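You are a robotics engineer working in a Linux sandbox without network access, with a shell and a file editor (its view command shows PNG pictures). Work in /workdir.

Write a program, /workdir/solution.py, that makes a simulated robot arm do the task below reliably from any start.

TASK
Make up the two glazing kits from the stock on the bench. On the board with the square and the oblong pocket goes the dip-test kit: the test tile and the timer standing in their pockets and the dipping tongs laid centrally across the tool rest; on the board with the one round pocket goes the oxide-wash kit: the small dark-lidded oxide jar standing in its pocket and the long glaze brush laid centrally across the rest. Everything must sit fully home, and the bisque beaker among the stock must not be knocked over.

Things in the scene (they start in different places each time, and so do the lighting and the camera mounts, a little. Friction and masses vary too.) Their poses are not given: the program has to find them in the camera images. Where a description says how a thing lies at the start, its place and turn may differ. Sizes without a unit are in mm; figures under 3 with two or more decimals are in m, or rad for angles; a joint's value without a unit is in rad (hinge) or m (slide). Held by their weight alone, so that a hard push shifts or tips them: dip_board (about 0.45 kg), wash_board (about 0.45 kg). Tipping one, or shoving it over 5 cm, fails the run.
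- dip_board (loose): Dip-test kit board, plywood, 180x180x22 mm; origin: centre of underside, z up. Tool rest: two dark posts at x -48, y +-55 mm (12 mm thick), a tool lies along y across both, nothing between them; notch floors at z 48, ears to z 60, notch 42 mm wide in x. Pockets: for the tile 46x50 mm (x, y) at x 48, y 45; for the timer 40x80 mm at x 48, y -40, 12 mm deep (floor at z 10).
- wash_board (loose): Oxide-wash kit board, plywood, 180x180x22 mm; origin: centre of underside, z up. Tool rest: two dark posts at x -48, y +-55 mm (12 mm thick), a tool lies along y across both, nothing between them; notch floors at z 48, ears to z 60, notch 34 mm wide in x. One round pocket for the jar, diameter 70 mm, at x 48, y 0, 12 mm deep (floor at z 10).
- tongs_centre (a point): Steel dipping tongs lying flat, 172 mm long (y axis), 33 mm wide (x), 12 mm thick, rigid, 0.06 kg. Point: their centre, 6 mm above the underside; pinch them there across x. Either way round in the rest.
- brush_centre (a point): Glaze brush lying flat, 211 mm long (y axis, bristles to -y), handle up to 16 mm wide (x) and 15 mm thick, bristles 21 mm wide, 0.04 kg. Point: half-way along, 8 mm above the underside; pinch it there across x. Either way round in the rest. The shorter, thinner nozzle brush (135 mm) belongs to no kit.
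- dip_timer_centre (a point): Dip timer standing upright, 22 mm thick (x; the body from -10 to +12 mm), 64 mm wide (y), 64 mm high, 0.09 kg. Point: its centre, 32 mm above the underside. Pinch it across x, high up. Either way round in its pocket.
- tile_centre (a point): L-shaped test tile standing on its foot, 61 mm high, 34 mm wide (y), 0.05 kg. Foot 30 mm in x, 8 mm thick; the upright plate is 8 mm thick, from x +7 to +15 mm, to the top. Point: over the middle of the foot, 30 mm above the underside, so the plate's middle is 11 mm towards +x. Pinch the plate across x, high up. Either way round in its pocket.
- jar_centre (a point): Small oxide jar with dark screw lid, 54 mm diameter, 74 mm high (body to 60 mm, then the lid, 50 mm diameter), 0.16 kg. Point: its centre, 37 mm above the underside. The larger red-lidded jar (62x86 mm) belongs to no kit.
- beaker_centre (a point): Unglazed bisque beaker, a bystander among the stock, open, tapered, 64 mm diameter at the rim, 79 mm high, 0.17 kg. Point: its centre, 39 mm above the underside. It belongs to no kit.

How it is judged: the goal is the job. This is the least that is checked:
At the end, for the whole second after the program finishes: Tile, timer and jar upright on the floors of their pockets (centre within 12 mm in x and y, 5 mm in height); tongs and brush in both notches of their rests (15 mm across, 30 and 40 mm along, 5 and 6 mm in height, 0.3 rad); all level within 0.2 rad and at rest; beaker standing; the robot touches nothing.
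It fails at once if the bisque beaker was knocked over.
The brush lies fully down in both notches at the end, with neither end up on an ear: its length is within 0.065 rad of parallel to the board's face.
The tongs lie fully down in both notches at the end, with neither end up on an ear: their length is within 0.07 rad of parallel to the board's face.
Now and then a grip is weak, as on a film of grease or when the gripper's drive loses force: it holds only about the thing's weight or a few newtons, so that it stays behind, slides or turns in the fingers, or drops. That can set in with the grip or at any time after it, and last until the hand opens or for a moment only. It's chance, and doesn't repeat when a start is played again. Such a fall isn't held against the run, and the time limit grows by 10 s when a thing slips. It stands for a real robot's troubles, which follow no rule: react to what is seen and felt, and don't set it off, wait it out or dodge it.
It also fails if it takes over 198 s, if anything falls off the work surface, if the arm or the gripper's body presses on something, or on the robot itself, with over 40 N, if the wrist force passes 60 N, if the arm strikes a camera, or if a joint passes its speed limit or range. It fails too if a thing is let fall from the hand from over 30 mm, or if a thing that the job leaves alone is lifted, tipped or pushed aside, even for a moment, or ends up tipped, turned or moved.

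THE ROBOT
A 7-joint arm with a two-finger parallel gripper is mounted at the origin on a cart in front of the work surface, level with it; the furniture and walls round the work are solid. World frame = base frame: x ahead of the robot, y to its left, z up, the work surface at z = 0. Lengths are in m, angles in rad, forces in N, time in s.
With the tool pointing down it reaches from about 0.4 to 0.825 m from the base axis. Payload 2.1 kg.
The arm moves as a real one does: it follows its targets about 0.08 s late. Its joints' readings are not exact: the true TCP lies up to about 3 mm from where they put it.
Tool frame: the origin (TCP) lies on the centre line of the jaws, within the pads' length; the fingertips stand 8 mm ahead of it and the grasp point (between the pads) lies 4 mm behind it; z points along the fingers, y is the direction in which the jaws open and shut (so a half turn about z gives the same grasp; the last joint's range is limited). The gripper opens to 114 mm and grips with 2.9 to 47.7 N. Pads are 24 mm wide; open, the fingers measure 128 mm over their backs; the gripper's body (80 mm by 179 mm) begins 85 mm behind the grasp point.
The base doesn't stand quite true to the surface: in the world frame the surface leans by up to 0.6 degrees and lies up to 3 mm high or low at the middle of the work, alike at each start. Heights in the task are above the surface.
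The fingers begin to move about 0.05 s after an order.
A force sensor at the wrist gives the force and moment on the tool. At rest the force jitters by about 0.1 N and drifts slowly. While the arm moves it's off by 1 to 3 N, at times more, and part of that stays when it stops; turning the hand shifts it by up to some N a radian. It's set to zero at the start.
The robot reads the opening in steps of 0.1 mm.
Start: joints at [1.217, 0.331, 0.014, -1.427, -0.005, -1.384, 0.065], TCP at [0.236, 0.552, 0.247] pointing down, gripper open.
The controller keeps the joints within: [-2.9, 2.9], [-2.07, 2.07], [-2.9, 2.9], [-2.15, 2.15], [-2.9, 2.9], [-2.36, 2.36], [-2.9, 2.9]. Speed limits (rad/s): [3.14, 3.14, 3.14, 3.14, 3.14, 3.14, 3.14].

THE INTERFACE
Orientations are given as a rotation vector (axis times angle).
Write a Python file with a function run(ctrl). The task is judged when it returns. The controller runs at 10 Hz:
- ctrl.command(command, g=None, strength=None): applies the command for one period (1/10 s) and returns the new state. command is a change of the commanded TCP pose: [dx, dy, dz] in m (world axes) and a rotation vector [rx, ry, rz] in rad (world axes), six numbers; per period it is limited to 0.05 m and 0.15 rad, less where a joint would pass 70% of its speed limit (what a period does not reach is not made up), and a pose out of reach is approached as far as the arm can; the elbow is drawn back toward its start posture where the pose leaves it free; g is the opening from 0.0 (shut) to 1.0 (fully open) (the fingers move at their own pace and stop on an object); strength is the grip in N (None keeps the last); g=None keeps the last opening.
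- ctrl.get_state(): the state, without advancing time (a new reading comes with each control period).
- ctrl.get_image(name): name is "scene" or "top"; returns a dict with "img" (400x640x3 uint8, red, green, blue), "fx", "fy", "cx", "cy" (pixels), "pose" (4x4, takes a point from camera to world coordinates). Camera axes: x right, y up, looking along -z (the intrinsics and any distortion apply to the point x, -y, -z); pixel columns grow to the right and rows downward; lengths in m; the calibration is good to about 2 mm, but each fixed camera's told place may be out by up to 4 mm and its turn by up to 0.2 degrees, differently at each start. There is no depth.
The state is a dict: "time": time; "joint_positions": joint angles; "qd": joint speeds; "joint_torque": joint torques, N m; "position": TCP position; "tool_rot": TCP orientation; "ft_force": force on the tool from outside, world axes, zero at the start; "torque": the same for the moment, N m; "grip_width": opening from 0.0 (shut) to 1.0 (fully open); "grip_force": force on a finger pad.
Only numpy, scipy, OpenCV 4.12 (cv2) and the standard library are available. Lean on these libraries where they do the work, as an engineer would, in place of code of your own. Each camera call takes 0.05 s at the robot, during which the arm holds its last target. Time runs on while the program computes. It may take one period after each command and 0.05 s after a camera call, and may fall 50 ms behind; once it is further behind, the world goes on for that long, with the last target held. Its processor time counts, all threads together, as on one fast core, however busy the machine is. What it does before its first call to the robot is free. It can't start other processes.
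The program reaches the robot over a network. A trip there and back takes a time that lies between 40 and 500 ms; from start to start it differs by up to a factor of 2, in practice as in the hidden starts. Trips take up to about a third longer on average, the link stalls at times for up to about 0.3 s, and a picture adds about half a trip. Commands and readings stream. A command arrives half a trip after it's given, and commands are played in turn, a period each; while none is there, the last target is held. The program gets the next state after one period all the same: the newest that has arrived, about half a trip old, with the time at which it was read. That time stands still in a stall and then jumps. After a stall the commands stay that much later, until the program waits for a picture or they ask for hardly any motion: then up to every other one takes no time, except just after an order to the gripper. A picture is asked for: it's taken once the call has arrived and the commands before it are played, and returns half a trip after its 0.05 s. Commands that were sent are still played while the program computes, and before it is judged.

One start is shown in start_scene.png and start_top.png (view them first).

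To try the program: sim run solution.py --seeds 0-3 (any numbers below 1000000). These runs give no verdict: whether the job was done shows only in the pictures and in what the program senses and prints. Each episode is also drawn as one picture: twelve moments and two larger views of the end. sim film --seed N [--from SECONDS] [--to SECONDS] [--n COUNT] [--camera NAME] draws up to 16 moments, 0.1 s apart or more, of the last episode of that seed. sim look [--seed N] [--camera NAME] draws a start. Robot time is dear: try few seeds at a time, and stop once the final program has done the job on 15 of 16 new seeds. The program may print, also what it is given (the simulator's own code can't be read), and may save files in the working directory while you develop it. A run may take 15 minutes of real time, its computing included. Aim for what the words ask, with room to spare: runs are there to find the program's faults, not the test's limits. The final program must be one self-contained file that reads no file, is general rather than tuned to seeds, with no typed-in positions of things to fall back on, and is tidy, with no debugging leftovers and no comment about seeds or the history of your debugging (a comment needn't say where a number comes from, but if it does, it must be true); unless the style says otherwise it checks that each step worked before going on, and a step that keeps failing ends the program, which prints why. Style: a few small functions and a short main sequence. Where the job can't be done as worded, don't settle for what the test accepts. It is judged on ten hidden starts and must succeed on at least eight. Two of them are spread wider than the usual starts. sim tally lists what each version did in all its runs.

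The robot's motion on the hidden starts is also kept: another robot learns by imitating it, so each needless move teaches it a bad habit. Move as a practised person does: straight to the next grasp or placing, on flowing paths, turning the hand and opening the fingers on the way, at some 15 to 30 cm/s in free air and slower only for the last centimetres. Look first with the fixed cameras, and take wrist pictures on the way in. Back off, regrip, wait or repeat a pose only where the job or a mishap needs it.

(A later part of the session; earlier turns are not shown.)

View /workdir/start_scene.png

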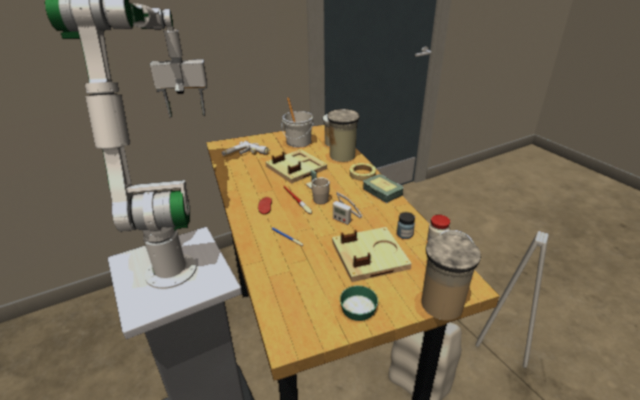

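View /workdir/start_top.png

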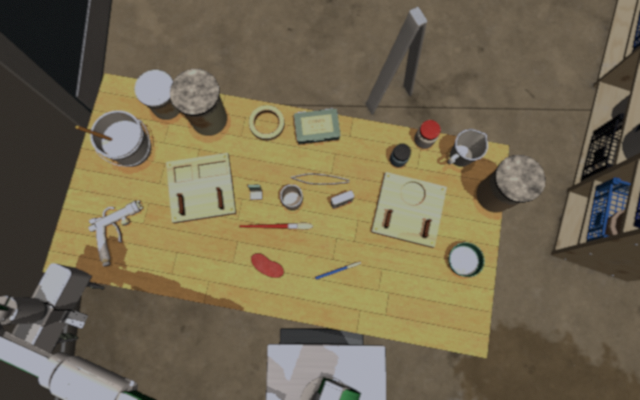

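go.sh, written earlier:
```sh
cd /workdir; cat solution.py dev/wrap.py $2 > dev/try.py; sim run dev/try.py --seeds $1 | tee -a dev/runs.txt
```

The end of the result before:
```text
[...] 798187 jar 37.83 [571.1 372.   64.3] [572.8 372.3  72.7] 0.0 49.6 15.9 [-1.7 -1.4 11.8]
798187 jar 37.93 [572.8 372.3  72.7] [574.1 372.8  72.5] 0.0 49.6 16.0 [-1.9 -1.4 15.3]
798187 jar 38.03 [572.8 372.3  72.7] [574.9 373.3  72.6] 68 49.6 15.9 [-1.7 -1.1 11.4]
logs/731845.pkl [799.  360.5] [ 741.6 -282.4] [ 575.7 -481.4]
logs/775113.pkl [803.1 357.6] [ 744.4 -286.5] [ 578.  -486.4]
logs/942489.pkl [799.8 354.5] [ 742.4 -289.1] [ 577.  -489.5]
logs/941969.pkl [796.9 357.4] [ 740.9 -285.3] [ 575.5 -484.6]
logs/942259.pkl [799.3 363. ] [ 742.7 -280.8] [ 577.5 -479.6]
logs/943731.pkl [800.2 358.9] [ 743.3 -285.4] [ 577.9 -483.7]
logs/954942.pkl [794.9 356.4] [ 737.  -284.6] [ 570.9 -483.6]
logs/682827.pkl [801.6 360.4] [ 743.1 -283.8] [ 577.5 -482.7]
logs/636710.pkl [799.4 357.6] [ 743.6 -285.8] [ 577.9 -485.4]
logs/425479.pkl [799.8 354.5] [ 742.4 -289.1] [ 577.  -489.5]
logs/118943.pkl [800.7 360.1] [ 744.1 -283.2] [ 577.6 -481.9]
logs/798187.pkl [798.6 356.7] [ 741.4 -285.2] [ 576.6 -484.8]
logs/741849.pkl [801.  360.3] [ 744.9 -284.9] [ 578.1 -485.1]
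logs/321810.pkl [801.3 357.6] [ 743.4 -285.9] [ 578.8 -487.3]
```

```bash
cd /workdir; export OMP_NUM_THREADS=1 OPENBLAS_NUM_THREADS=1; PYTHONPATH=dev python - <<'E'
from ed import edit
edit('(-48, 0, 55.5)','(-48, 0, 57.5)',
('def without(','# ---------------------------------------------------------------- seeing'),'''class World(dict):
    """Poses by name, and the places on the bench taken up by odds and ends that have no model."""
    oddments = np.zeros((0, 3))


def without(world, *names):
    rest = copy(world)
    for name in names:
        rest.pop(name, None)
    return rest


''','from itertools','from copy import copy\nfrom itertools',
'fixed = {name: pose for name, pose in world.items() if name not in HOMES}','fixed = without(world, *HOMES)',
'world = locate_boards(views) | dict(locate_tubs(views))','world = World(locate_boards(views) | dict(locate_tubs(views)))',
'self.pose = np.array(shot["pose"])','self.pose = frame(TRIM) @ shot["pose"]',
'POOR_FIT = 0.7\n','POOR_FIT = 0.7\nTRIM = (0, 1.5 * MM, 0)  # offsets the mean gap between where things were put and where they were then seen\n',
'''        view.learn_backdrop(world)
''','''        view.learn_backdrop(world)
    world.oddments = locate_oddments(views[0], world)
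''',
'def reconcile(','''def locate_oddments(top, world):
    """Points of the bench that show neither wood, nor shadow, nor a known thing."""
    strange = np.uint8((np.hypot(0.6 * top.image[..., 1], top.image[..., 2]) > 0.22) | (top.image[..., 0] < -0.66))
    for name, pose in world.items():
        top.blot(strange, name, pose, 7)
    places = np.mgrid[AREA[0, 0]:AREA[1, 0]:2 * MM, AREA[0, 1]:AREA[1, 1]:2 * MM, 0.005:0.005:1j].reshape(3, -1).T
    u, v = np.rint(top.project(places)).astype(int).clip(0, np.array(strange.shape[::-1]) - 1).T
    return places[cv2.medianBlur(strange, 3)[v, u] > 0]


def reconcile(''',
('        for name in HOMES:\n            outline','    def project'),'''        for name in HOMES:
            self.blot(self.backdrop, name, world[name], 5)

    def blot(self, image, name, pose, pen=1):
        """Set a thing's silhouette to zero, outlined with a pen so many pixels wide."""
        outline = cv2.convexHull(np.int32(self.project(apply(pose, SHAPES[name].points)) + 0.5))
        cv2.polylines(cv2.fillConvexPoly(image, outline, (0, 0, 0)), [outline], True, (0, 0, 0), pen)

''','cv2.fillConvexPoly(image, view.outline(other, pose), (0, 0, 0))','view.blot(image, other, pose)',
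('def relocate(','def is_home'),'''def settle(views, name, pose, world):
    """If a fitted pose is within the noise of lying flat on its support, make it so."""
    axis = np.abs(pose[2, :3]).argmax()
    up = UP - pose[2, 1] * pose[:3, 1] if name == "brush" else pose[:3, axis] * np.sign(pose[2, axis])
    if up[2] < np.cos(0.17) or (name in TOOLS and abs(pose[2, 1]) > 0.05):
        return pose
    level = nudged(pose, np.r_[0, 0, 0, np.cross(up, UP)])
    rise = Terrain(without(world, name)).overlap(apply(level, SHAPES[name].edges), 0)
    return fit(views, name, frame(rise * UP) @ level, world) if abs(rise) < 7 * MM else pose


def relocate(views, name, world):
    """Find a thing that may have fallen anywhere, any way up."""
    def badness(pose):
        turn = Rotation.from_matrix(pose[:3, :3] @ world[name][:3, :3].T).magnitude()
        return misfit(views, name, pose, world) + 0.01 * turn + 0.3 * np.linalg.norm((pose - world[name])[:2, 3])

    top, ground, guesses = views[0], Terrain(without(world, name)), [world[name]]
    for pose in candidates(top, name, UPRIGHT + FALLEN.get(name, []), 8, without(world, name, *BOARDS)):
        rise = ground.height(apply(pose, SHAPES[name].edges), 0).mean() - bench_z(pose[:3, 3])
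        for z in pose[2, 3] + rise + np.array((0, 0.012, 0.024) if name in TOOLS else (0,)):
            raised = frame(top.point_at(top.project(pose[:3, 3]), z) - pose[:3, 3]) @ pose
            guesses += [nudged(raised, FREE[5] * quarter * np.pi / 2) for quarter in range(1 if name in TOOLS else 4)]
    pose = min((fit(views, name, guess, world, FREE, 5) for guess in sorted(guesses, key=badness)[:8]), key=badness)
    pose = fit(views, name, pose, world, FREE, 12)
    if misfit(views, name, pose, world) > POOR_FIT:
        raise Mishap(f"cannot see the {name}")
    return settle(views, name, pose, world)


''',
('    for name in handled:','# ---------------------------------------------------------------- planning'),'''    for name in handled:
        seen = {**world, name: fit(views, name, world[name], world, FREE)}
        seated = is_home(name, seen) and misfit(views, name, seen[name], world) < 0.5
        world[name] = seen[name] if seated else relocate(views, name, world)


''',
('        self.maps = {0: top}','    def cells'),'''        self.maps = {0: top.copy()}
        np.maximum.at(top, tuple(self.cells(world.oddments).T), np.float32(self.ODDMENT))
        for last, margin in zip([0, *self.PENALTIES], self.PENALTIES):
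            disc = cv2.getStructuringElement(cv2.MORPH_ELLIPSE, (margin - last + 1,) * 2)
            self.maps[margin] = top = cv2.dilate(top, disc)

''',
'    PENALTIES = {','    ODDMENT = 0.045  # the height allowed for things without a model, in the widened maps only\n    PENALTIES = {',
'JAWS, GRIP, BUMP = 0.114, 16.0, 7.0','JAWS, GRIP, BUMP = 0.114, 14.0, 5.0',
('    def follow(','    def grip('),'''    def follow(self, path, holding=None):
        """Run along a path. If something is touched, go back to where that began and return False."""
        readings = {self.state["time"]: self.state}
        for i, hand in enumerate(path):
            self.step(hand)
            if holding and self.gap < max(holding - 10 * MM, holding / 2) and self.state["grip_force"] < 1:
                raise Mishap("it slipped out of the fingers")
            readings[self.state["time"]] = self.state
            recent = list(readings.values())[-15:]
            forces = np.array([state["ft_force"] for state in recent])
            push = forces[-2:] - np.median(forces, axis=0)  # a touch lasts; the jolt of a stalled link does not
            if len(recent) > 6 and np.linalg.norm(push, axis=1).min() > BUMP and push[0] @ push[1] > BUMP ** 2:
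                first = np.linalg.norm(path[:i, :3] - recent[-2]["position"], axis=1).argmin()
                for back in path[first:i][::-1]:
                    self.step(back)
                return False
        return True

    def resync(self):
        """At rest, take over the measured pose if the controller has cut a move short."""
        self.step(self.hand)
        actual = frame(self.state["position"], self.state["tool_rot"])
        if np.linalg.norm((actual - self.target)[:3, 3]) > 5 * MM or np.abs(actual - self.target).max() > 0.03:
            self.hand, self.target = hand_poses(actual[None])[0], actual

''',
('def transfer(',None),'''def carry(arm, plan, load, world):
    """Take the held points to their place. Returns False if they touched down early there."""
    gap = arm.gap
    for sag in (0.01, 0.04, 0.07):  # room for the thing having slid down in the fingers
        points = np.vstack([hand_points(gap), load, load - sag * hand_frames(plan.place)[0, 2, :3]])
        arm.follow(route(arm.hand, plan.place, points, world, 14 * MM), holding=gap)
        if np.linalg.norm((arm.hand - plan.place)[:2]) < 5 * MM:
            return arm.hand[2] < plan.place[2] + 4 * MM
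    raise Failure(f"the {plan.name} keeps catching on something")


def transfer(arm, plan, world, again):
    """Pick a thing up and set it down as planned, keeping its pose in `world` up to date."""
    name = plan.name
    in_hand = np.linalg.inv(hand_frames(plan.pick)[0]) @ world[name]
    fingers = np.vstack([hand_points(arm.opening), hand_points(plan.opening)])
    reach = route(arm.hand, plan.pick, fingers, world, 25 * MM if again else 4 * MM)
    arm.follow(reach[:4])
    arm.opening = plan.opening
    if not arm.follow(reach[4:]):
        raise Mishap("the hand touched something on the way in")
    try:
        arm.grip(plan.width)
        if not carry(arm, plan, apply(in_hand, SHAPES[name].edges), without(world, name)):
            raise Mishap("it touched down early")
    except Mishap:
        world[name] = frame(arm.state["position"], arm.state["tool_rot"]) @ in_hand
        arm.release(arm.gap + 14 * MM)
        raise
    arm.release(plan.width + 14 * MM)
    world[name] = plan.target


def hidden(views, hand, world):
    """Roughly how much of the kit the drawn-in arm hides from the cameras."""
    bones = np.linspace([hand[:3], hand[:3] + TOOL * UP], [hand[:3] + TOOL * UP, (SHOULDER + UPPER_ARM) * UP], 9)
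    places = np.array([world[name][:3, 3] for name in (*BOARDS, *HOMES)])
    gaps = [cdist(view.project(places), view.project(bones.reshape(-1, 3))).min(1) for view in views]
    return (1 - gaps[0] / 65).clip(0).sum() + (1 - gaps[1] / 40).clip(0).sum()


def clear_view(arm, views, world):
    """Lift the hand and draw it aside to a new place, out of the cameras' way."""
    bearings = np.arange(-0.9, 1.3, 0.1)
    spots = [np.r_[0.4 * np.cos(b), 0.4 * np.sin(b), 0.23, np.clip(arm.hand[3], b - 4, b + 1), 0] for b in bearings]
    aside = min((spot for spot in spots if np.linalg.norm((spot - arm.hand)[:3]) > 0.12),
                key=lambda spot: np.linalg.norm((spot - arm.hand)[:3]) + hidden(views, spot, world))
    if not arm.follow(route(arm.hand, aside - 0.03 * np.eye(5)[2], hand_points(arm.opening), world, 0)):
        raise Mishap("the hand touched something while drawing back")


def put_away(arm, world, tries):
    """Move things, handiest first, until all should be home or a fresh look is needed."""
    while todo := [name for name in HOMES if not is_home(name, world)]:
        plan = min((plan_move(name, world, arm.hand) for name in todo), key=lambda option: option.cost)
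        tries[plan.name] += 1
        if plan.cost == np.inf:
            raise Failure(f"no safe way to take the {plan.name} as it lies")
        if tries[plan.name] > TRIES:
            raise Failure(f"the {plan.name} is still not home after {TRIES} tries")
        try:
            transfer(arm, plan, world, tries[plan.name] > 1)
        except Mishap as mishap:
            print(f"{plan.name}: {mishap}")
            return
        if not is_home(plan.name, world):
            return


def inspect(arm, views, world, handled):
    """Check the work with both cameras, moving the arm again if something cannot be seen."""
    for _ in range(3):
        try:
            clear_view(arm, views, world)
            review(views, world, handled)
            return arm.resync()
        except Mishap as mishap:
            print(mishap)
    raise Failure("cannot make out how things lie")


def run(ctrl):
    cv2.setNumThreads(1)
    try:
        views = [View(ctrl, "top"), View(ctrl, "scene")]
        world, arm, tries = survey(views), Arm(ctrl), Counter()
        while not all(is_home(name, world) for name in HOMES):
            put_away(arm, world, tries)
            inspect(arm, views, world, tries)
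        print("both kits are made up")
    except Failure as reason:
        print(f"stopped: {reason}")
''',
'raise Mishap("no clear path")','raise Failure("no clear path")',
'aside - 0.03 * np.eye(5)[2], hand_points','aside, hand_points',
'product(np.arange(0.03, 0.28, 0.015), (0,','product(np.arange(0.03 * (creep > 0), 0.28, 0.015), (0,',
'over_start = start + max(over_goal[2] - start[2], 0.03 * (start[2] < 0.15)) * rise','over_start = start + max(min(goal[2], 0.1) + lift - start[2], 0.03 * (start[2] < 0.2)) * rise',
'over_goal = goal + lift * rise','over_goal = goal + max(min(goal[2], 0.1) + lift - goal[2], 0) * rise',
'0.03 * (creep > 0), 0.28','0.03, 0.28')
edit("    for i,(n,p) in enumerate(W.items()):","    u,v=V[0].project(W.oddments).round().astype(int).T;im[v,u]=(255,0,255)\n    for i,(n,p) in enumerate(W.items()):","'>-3','>-2')","'+20','>-3','>-2')",f='dev/t3.py')
edit("return V,dict(e[3]),e[2]","W.update(e[3]);return V,W,e[2]","survey(V);","W=survey(V);",f='dev/rv.py')
E
python dev/t3.py | grep -E '!!|INF|NOPATH|cannot|\+13|\+20|^\['
```

View /workdir/v.png

```text
31 254 brush 0.7 w15+28 y-0.2>-0.2 h94 | tile 0.4 w8+28 y0.4>-0.0 h54 | jar 0.3 w54+28 y-0.3>-0.4 h56 | timer 0.6 w22+28 y0.6>-0.0 h99 | tongs 1.1 w33+20 y0.2>-0.0 h108
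94 243 jar 0.6 w54+28 y-0.5>-0.3 h55 | tile 0.5 w8+28 y-0.0>-0.2 h55 | timer 0.7 w22+28 y0.6>-0.2 h99 | brush 0.4 w15+28 y0.2>0.2 h94 | tongs 1.0 w33+20 y0.2>-0.2 h93
8 267 jar 0.7 w54+28 y-0.5>-0.6 h55 | timer 0.4 w22+28 y0.3>0.1 h56 | tile 0.5 w8+28 y-0.4>0.1 h100 | tongs 0.6 w33+28 y-0.2>0.1 h95 | brush 1.1 w15+20 y-0.3>-0.1 h107
54 246 jar 0.6 w54+28 y-0.5>-0.7 h55 | timer 0.6 w22+28 y0.1>0.0 h54 | tile 0.4 w8+28 y-0.5>0.0 h54 | brush 0.8 w15+20 y0.2>-0.2 h94 | tongs 0.6 w33+28 y0.3>0.0 h93
61 253 brush 0.7 w15+28 y-0.1>0.2 h94 | timer 0.5 w22+28 y0.2>0.1 h54 | jar 0.3 w54+28 y0.0>0.2 h56 | tile 0.5 w8+28 y-0.3>0.1 h99 | tongs 0.7 w33+20 y0.1>0.1 h93
101 263 tile 0.7 w8+28 y0.1>0.0 h54 | jar 0.2 w54+28 y0.0>-0.1 h56 | timer 0.6 w22+28 y0.4>0.0 h99 | brush 0.6 w15+28 y-0.7>-0.1 h94 | tongs 0.7 w33+20 y0.1>0.0 h93
127 265 jar 0.7 w54+28 y-0.5>-0.4 h54 | timer 0.3 w22+28 y-0.0>0.2 h56 | tile 0.4 w8+28 y0.1>0.2 h101 | brush 0.7 w15+20 y-0.0>0.2 h92 | tongs 0.5 w33+28 y-0.2>0.2 h95
76 cannot see both boards
78 255 tile 0.6 w8+28 y-0.2>0.2 h54 | jar 0.2 w54+28 y0.3>0.2 h56 | timer 0.4 w22+28 y0.2>0.2 h99 | tongs 0.6 w33+28 y0.5>0.2 h93 | brush 0.8 w15+20 y0.1>-0.1 h94
11 233 brush 0.6 w15+28 y-0.0>-0.2 h93 | jar 0.3 w54+28 y-0.3>-0.4 h55 | tile 0.5 w8+28 y-0.5>-0.2 h55 | tongs 0.8 w33+20 y0.1>-0.2 h95 | timer 1.0 w22+28 y0.8>-0.2 h56
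17 259 timer 0.6 w22+28 y0.0>-0.1 h55 | jar 0.4 w54+28 y0.0>0.0 h55 | brush 0.7 w15+20 y-0.2>0.0 h108 | tongs 0.5 w33+28 y-0.1>-0.1 h95 | tile 1.4 w8+20 y0.4>-0.1 h101
53 255 jar 0.8 w54+28 y-0.5>-0.4 h101 | tile 0.6 w8+28 y0.5>0.2 h54 | timer 0.3 w22+28 y0.5>0.2 h55 | brush 0.9 w15+20 y-0.1>0.1 h94 | tongs 0.4 w33+28 y0.2>0.2 h93
83 276 jar 0.6 w54+28 y-0.5>-0.6 h69 | tile 0.5 w8+28 y-0.4>-0.1 h56 | brush 0.5 w15+28 y0.2>-0.1 h93 | timer 0.5 w22+28 y0.2>-0.1 h56 | tongs 1.1 w33+20 y0.2>-0.1 h95
[1.52 0.28]
```

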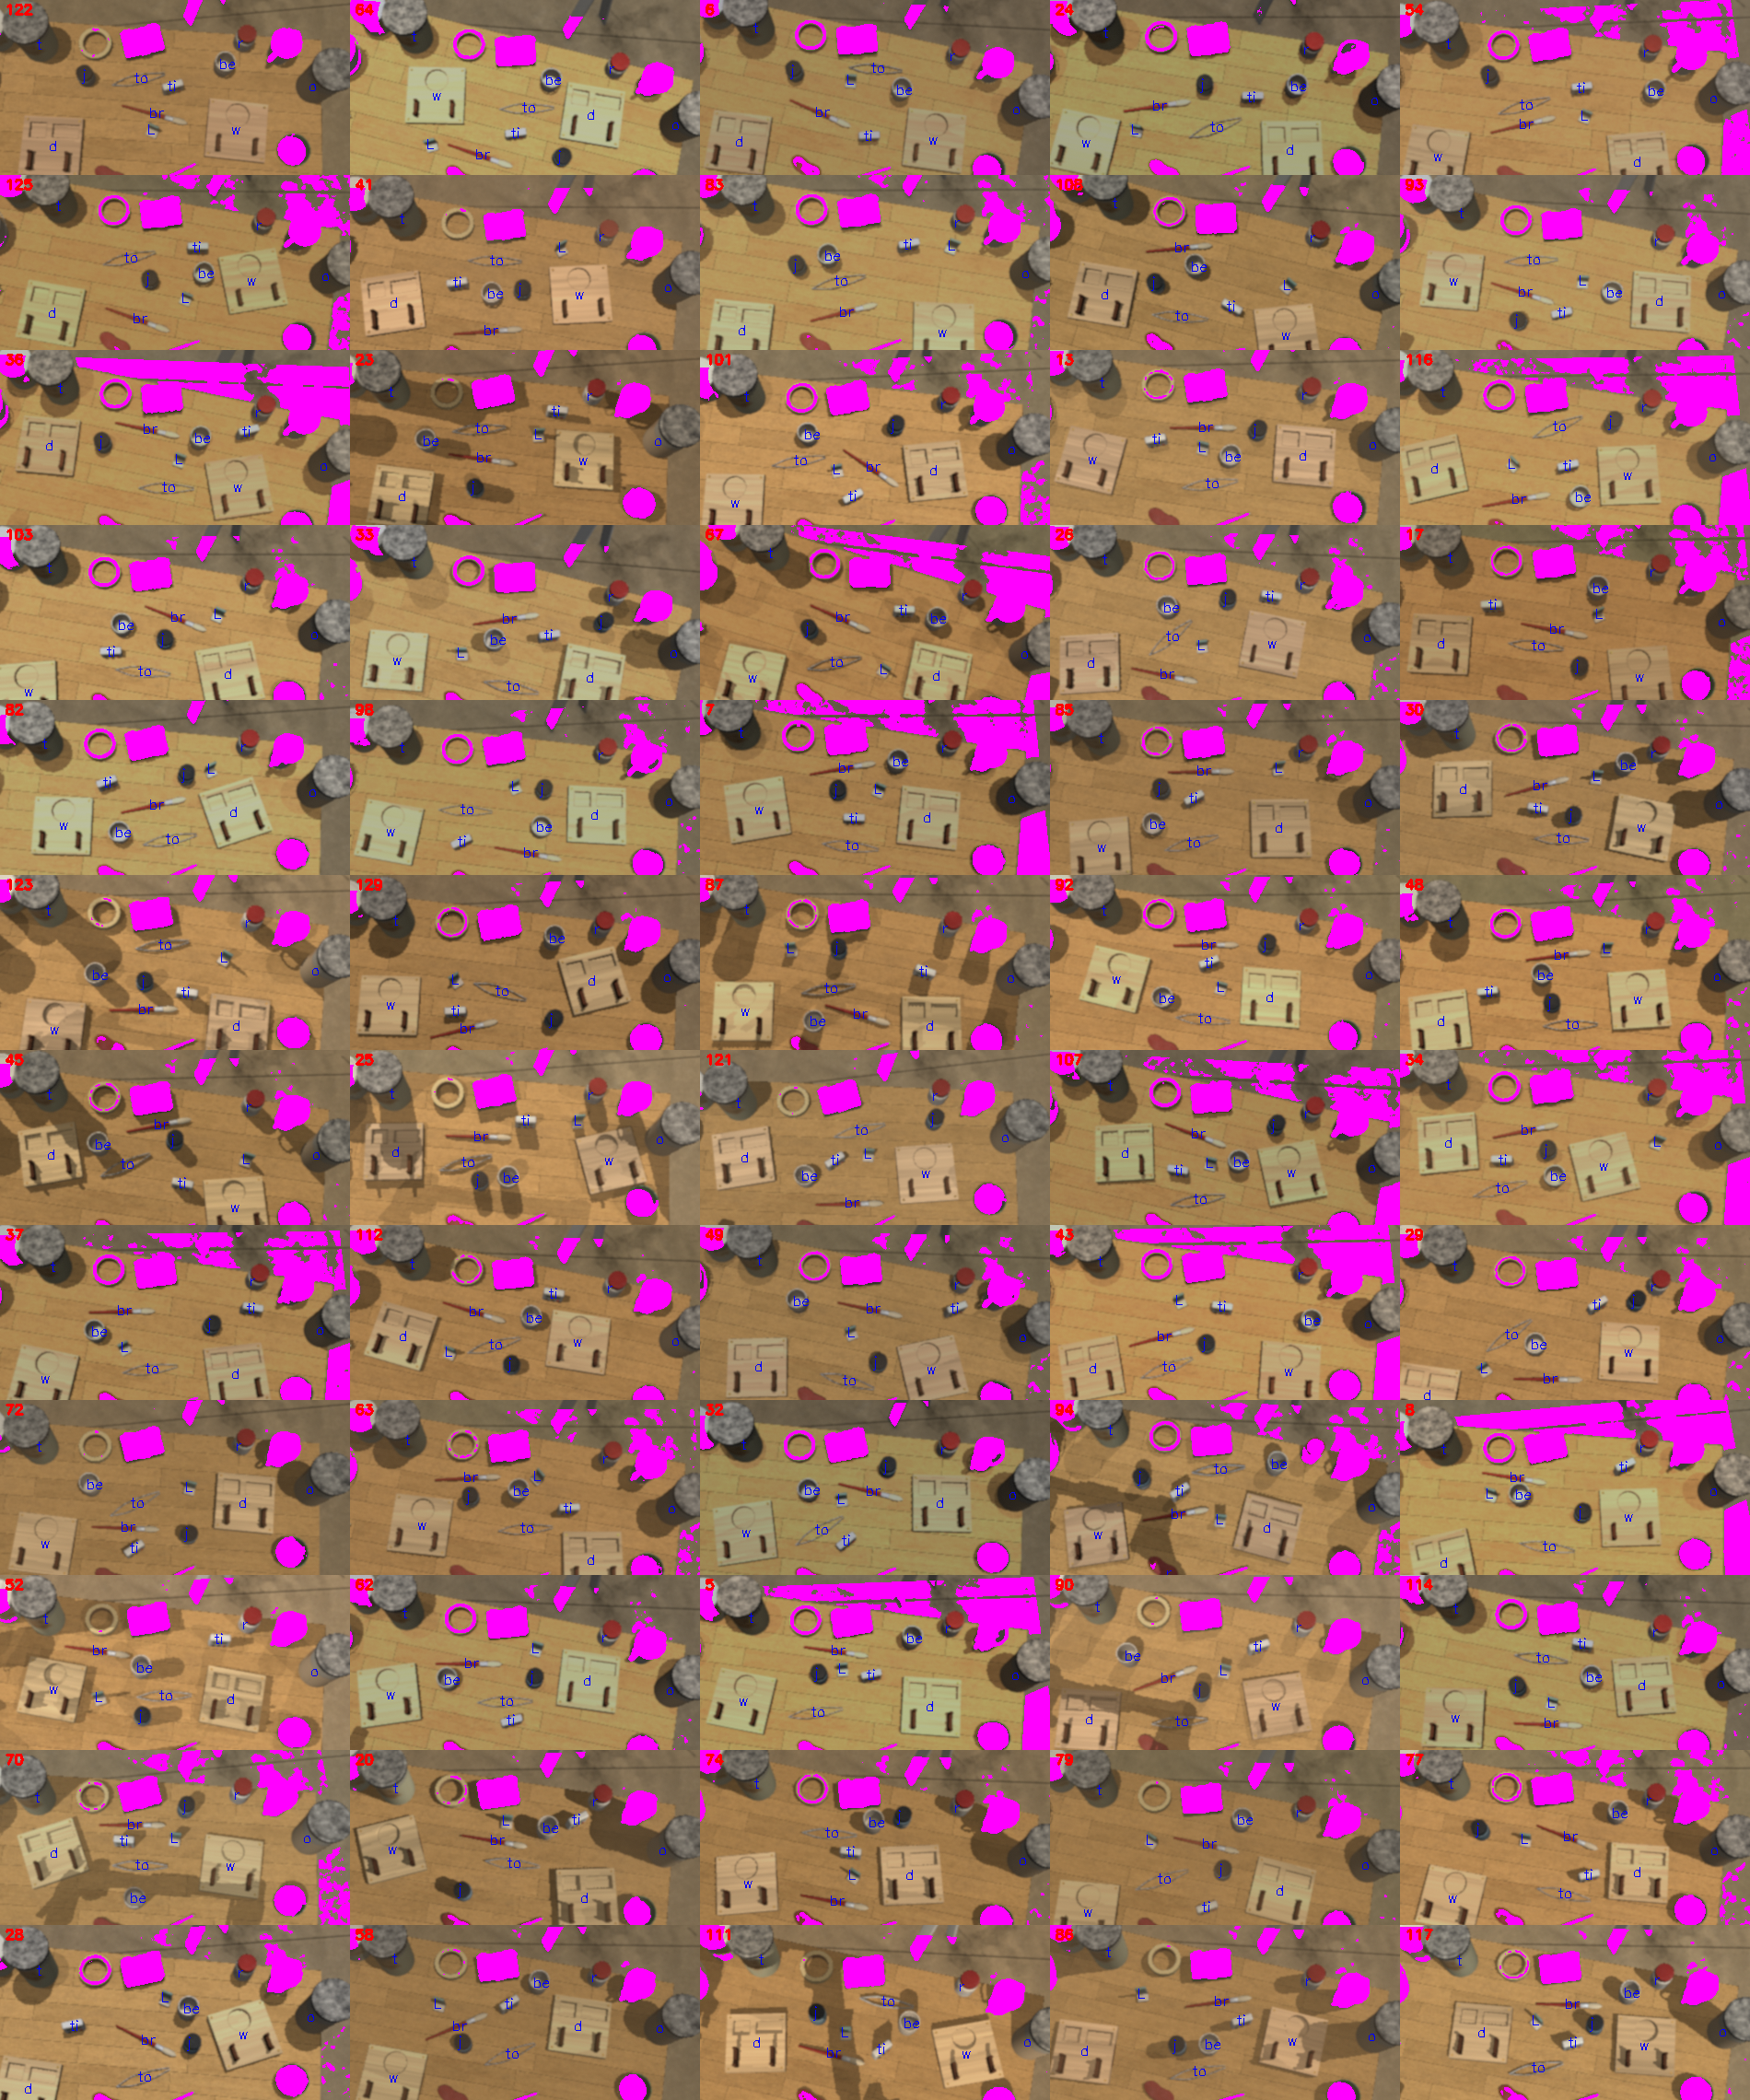

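```bash
cd /workdir; export OMP_NUM_THREADS=1 OPENBLAS_NUM_THREADS=1; PYTHONPATH=dev python - <<'E'
from ed import edit
edit('''    "red_jar": Shape([drum(31, 0, 72, BISQUE), drum(28, 72, 86, RED)], 2),
''','',('CLUTTER = (','HOMES ='),'TUBS = ("tub", "other_tub")  # tall enough to be in the way of the gripper\'s body\n','CLUTTER[:2]','TUBS',
('        """The pixels that say','    def errors'),'''        """The pixels that say whether the thing is there: its own and a narrow border."""
        return cv2.dilate(soften(labels >= len(self.palette)), np.ones((3, 3))) > 0.1

''','ODDMENT = 0.045','ODDMENT = 0.09','0.6 * top.image[..., 1], top.image[..., 2]) > 0.22','0.65 * top.image[..., 1], top.image[..., 2]) > 0.2')
edit('not in CLUTTER','not in TUBS',f='dev/t3.py')
E
python dev/t3.py | grep -vE '^[0-9]+ [0-9]+ [^!]*\|' ; python dev/t3.py | grep -E 'INF|NOPATH|\+13| [2-9][0-9]*\.[0-9] w'
cat > dev/drop.py <<'E'

_rng = np.random.default_rng(time.time_ns() % 2**32)
_victims = list(_rng.permutation(list(HOMES))[:2]); _D = dict(n=None)
_carry, _command = carry, _Ctrl.command
def carry(arm, plan, *a):
    if plan.name in _victims:
        _victims.remove(plan.name); _D['n'] = int(_rng.integers(1, 7 + np.linalg.norm((plan.place - plan.pick)[:2]) / .027)); print('  INJECT drop', plan.name, _D['n'])
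    try: return _carry(arm, plan, *a)
    finally: _D['n'] = None
def command(s, a, g=None, strength=None):
    if _D['n'] is not None:
        _D['n'] -= 1
        if _D['n'] == 0: _D['g'] = LOG['cmd'][-1][2]['grip_width'] + .03
        if -3 < _D['n'] <= 0: g = _D['g']
    return _command(s, a, g, strength)
_Ctrl.command = command
E
sh dev/go.sh 9-12 dev/drop.py | grep -v home=True
```

```text
76 cannot see both boards
[1.48 0.29]
dip_board [0. 0. 0.] [0.   0.01 0.08]
wash_board [0. 0. 0.] [0.   0.01 0.05]
tub [0. 0. 0.] [0.   0.   0.01]
other_tub [0. 0. 0.] [0. 0. 0.]
jar [0.06 0.08 0.12] [0.08 0.19 1.2 ]
beaker [0.   0.   0.02] [0.   0.04 0.87]
timer [0.08 0.12 0.18] [0.08 0.17 1.2 ]
brush [0.05 0.07 0.15] [0.08 0.13 1.2 ]
tile [0.05 0.09 0.12] [0.09 0.17 1.2 ]
tongs [0.17 0.24 0.32] [0.11 0.25 1.2 ]
dip_board [384. 393. 511. 613. 617.] [-319. -282. -166.  403.  424.]
wash_board [391. 399. 507. 604. 619.] [-311. -278.  301.  413.  417.]
tub [577. 578. 803. 804. 809.] [-486. -485.  360.  361.  364.]
other_tub [567. 574. 578. 803. 803.] [-491. -487. -484.  360.  361.]
jar [427. 440. 562. 691. 712.] [-288. -252.   26.  242.  261.]
beaker [429. 438. 607. 702. 710.] [-285. -247.  -14.  222.  251.]
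timer [430. 440. 590. 698. 708.] [-263. -247.   -8.  232.  268.]
brush [421. 429. 550. 685. 689.] [-56. -46.  78. 191. 206.]
tile [432. 448. 589. 686. 697.] [-284. -254.    9.  252.  269.]
tongs [421. 425. 560. 683. 687.] [-64. -37.  57. 189. 201.]
seed 9: stopped at 7.97 s: the program stopped with an error, or used up its computing time (7.97 s, 1.69 s of it while the program computed)
  peaks (forces smoothed over 0.04 s; joint_speed as a share of its limit): {'wrist_N': 1.24, 'joint_speed': 0.26}
  printed:
    Traceback (most recent call last):
      File "/workdir/dev/try.py", line 930, in run
        try: _run(_Ctrl(ctrl))
             ~~~~^^^^^^^^^^^^^
      File "/workdir/dev/try.py", line 900, in run
        inspect(arm, views, world, tries)
        ~~~~~~~^^^^^^^^^^^^^^^^^^^^^^^^^^
      File "/workdir/dev/try.py", line 885, in inspect
        clear_view(arm, views, world)
        ~~~~~~~~~~^^^^^^^^^^^^^^^^^^^
      File "/workdir/dev/try.py", line 857, in clear_view
        aside = min((spot for spot in spots if np.linalg.norm((spot - arm.hand)[:3]) > 0.12),
      File "/workdir/dev/try.py", line 858, in <lambda>
        key=lambda spot: np.linalg.norm((spot - arm.hand)[:3]) + hidden(views, spot, world))
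                                                                 ~~~~~~^^^^^^^^^^^^^^^^^^^^
      File "/workdir/dev/try.py", line 849, in hidden
        gaps = [cdist(view.project(places), view.project(bones.reshape(-1, 3))).min(1) for view in views]
                ^^^^^
    NameError: name 'cdist' is not defined. Did you mean: 'dict'?
    log 465931
    [0.0] brush cost 0.6 w15 pick [ 0.463  0.107  0.016 -0.075  0.   ] place [0.529 0.323 0.065 0.209 0.   ]
      INJECT drop brush 13
    brush: it slipped out of the fingers
seed 10: stopped at 18.81 s: the program stopped with an error, or used up its computing time (18.81 s, 1.94 s of it while the program computed)
  peaks (forces smoothed over 0.04 s; joint_speed as a share of its limit): {'wrist_N': 2.51, 'joint_speed': 0.5}
  printed:
    Traceback (most recent call last):
      File "/workdir/dev/try.py", line 930, in run
        try: _run(_Ctrl(ctrl))
             ~~~~^^^^^^^^^^^^^
      File "/workdir/dev/try.py", line 900, in run
        inspect(arm, views, world, tries)
        ~~~~~~~^^^^^^^^^^^^^^^^^^^^^^^^^^
      File "/workdir/dev/try.py", line 885, in inspect
        clear_view(arm, views, world)
        ~~~~~~~~~~^^^^^^^^^^^^^^^^^^^
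      File "/workdir/dev/try.py", line 857, in clear_view
        aside = min((spot for spot in spots if np.linalg.norm((spot - arm.hand)[:3]) > 0.12),
      File "/workdir/dev/try.py", line 858, in <lambda>
        key=lambda spot: np.linalg.norm((spot - arm.hand)[:3]) + hidden(views, spot, world))
                                                                 ~~~~~~^^^^^^^^^^^^^^^^^^^^
      File "/workdir/dev/try.py", line 849, in hidden
        gaps = [cdist(view.project(places), view.project(bones.reshape(-1, 3))).min(1) for view in views]
                ^^^^^
    NameError: name 'cdist' is not defined. Did you mean: 'dict'?
    log 388389
    [0.0] jar cost 0.8 w54 pick [ 0.509 -0.097  0.053 -0.524  0.   ] place [ 0.578 -0.235  0.062 -0.357  0.   ]
    [8.6] brush cost 0.6 w15 pick [ 0.496 -0.018  0.015 -0.71   0.   ] place [ 0.484 -0.251  0.063  0.167  0.   ]
    [14.2] tongs cost 0.7 w33 pick [0.631 0.128 0.015 0.318 0.   ] place [ 0.56   0.393  0.064 -0.174  0.   ]
      INJECT drop tongs 2
    tongs: it slipped out of the fingers
seed 11: stopped at 8.02 s: the program stopped with an error, or used up its computing time (8.02 s, 1.82 s of it while the program computed)
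  peaks (forces smoothed over 0.04 s; joint_speed as a share of its limit): {'wrist_N': 1.6, 'joint_speed': 0.27}
  printed:
    Traceback (most recent call last):
      File "/workdir/dev/try.py", line 930, in run
        try: _run(_Ctrl(ctrl))
             ~~~~^^^^^^^^^^^^^
      File "/workdir/dev/try.py", line 900, in run
        inspect(arm, views, world, tries)
        ~~~~~~~^^^^^^^^^^^^^^^^^^^^^^^^^^
      File "/workdir/dev/try.py", line 885, in inspect
        clear_view(arm, views, world)
        ~~~~~~~~~~^^^^^^^^^^^^^^^^^^^
      File "/workdir/dev/try.py", line 857, in clear_view
        aside = min((spot for spot in spots if np.linalg.norm((spot - arm.hand)[:3]) > 0.12),
      File "/workdir/dev/try.py", line 858, in <lambda>
        key=lambda spot: np.linalg.norm((spot - arm.hand)[:3]) + hidden(views, spot, world))
                                                                 ~~~~~~^^^^^^^^^^^^^^^^^^^^
      File "/workdir/dev/try.py", line 849, in hidden
        gaps = [cdist(view.project(places), view.project(bones.reshape(-1, 3))).min(1) for view in views]
                ^^^^^
    NameError: name 'cdist' is not defined. Did you mean: 'dict'?
    log 544059
    [0.0] brush cost 0.6 w15 pick [ 0.444  0.129  0.016 -0.019  0.   ] place [ 0.424 -0.207  0.063 -0.18   0.   ]
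      INJECT drop brush 14
    brush: it slipped out of the fingers
seed 12: stopped at 17.79 s: the program stopped with an error, or used up its computing time (17.79 s, 1.74 s of it while the program computed)
  peaks (forces smoothed over 0.04 s; joint_speed as a share of its limit): {'wrist_N': 3.23, 'joint_speed': 0.27}
  printed:
    Traceback (most recent call last):
      File "/workdir/dev/try.py", line 930, in run
        try: _run(_Ctrl(ctrl))
             ~~~~^^^^^^^^^^^^^
      File "/workdir/dev/try.py", line 900, in run
        inspect(arm, views, world, tries)
        ~~~~~~~^^^^^^^^^^^^^^^^^^^^^^^^^^
      File "/workdir/dev/try.py", line 885, in inspect
        clear_view(arm, views, world)
        ~~~~~~~~~~^^^^^^^^^^^^^^^^^^^
      File "/workdir/dev/try.py", line 857, in clear_view
        aside = min((spot for spot in spots if np.linalg.norm((spot - arm.hand)[:3]) > 0.12),
      File "/workdir/dev/try.py", line 858, in <lambda>
        key=lambda spot: np.linalg.norm((spot - arm.hand)[:3]) + hidden(views, spot, world))
                                                                 ~~~~~~^^^^^^^^^^^^^^^^^^^^
      File "/workdir/dev/try.py", line 849, in hidden
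        gaps = [cdist(view.project(places), view.project(bones.reshape(-1, 3))).min(1) for view in views]
                ^^^^^
    NameError: name 'cdist' is not defined. Did you mean: 'dict'?
    log 388666
    [0.0] jar cost 0.5 w54 pick [ 0.519  0.238  0.053 -0.524  0.   ] place [ 0.459  0.386  0.064 -0.715  0.   ]
    [7.5] tile cost 0.5 w8 pick [ 0.508  0.08   0.047 -0.558  0.   ] place [ 0.634 -0.212  0.056 -0.168  0.   ]
    [13.7] timer cost 0.4 w22 pick [ 0.551 -0.084  0.048  0.296  0.   ] place [ 0.61  -0.294  0.057 -0.168  0.   ]
      INJECT drop timer 8
    timer: it slipped out of the fingers
seed 9 drawn, picture: /workdir/pics/film_24_9.png
seed 10 drawn, picture: /workdir/pics/film_24_10.png
seed 11 drawn, picture: /workdir/pics/film_24_11.png
seed 12 drawn, picture: /workdir/pics/film_24_12.png
4 run
```

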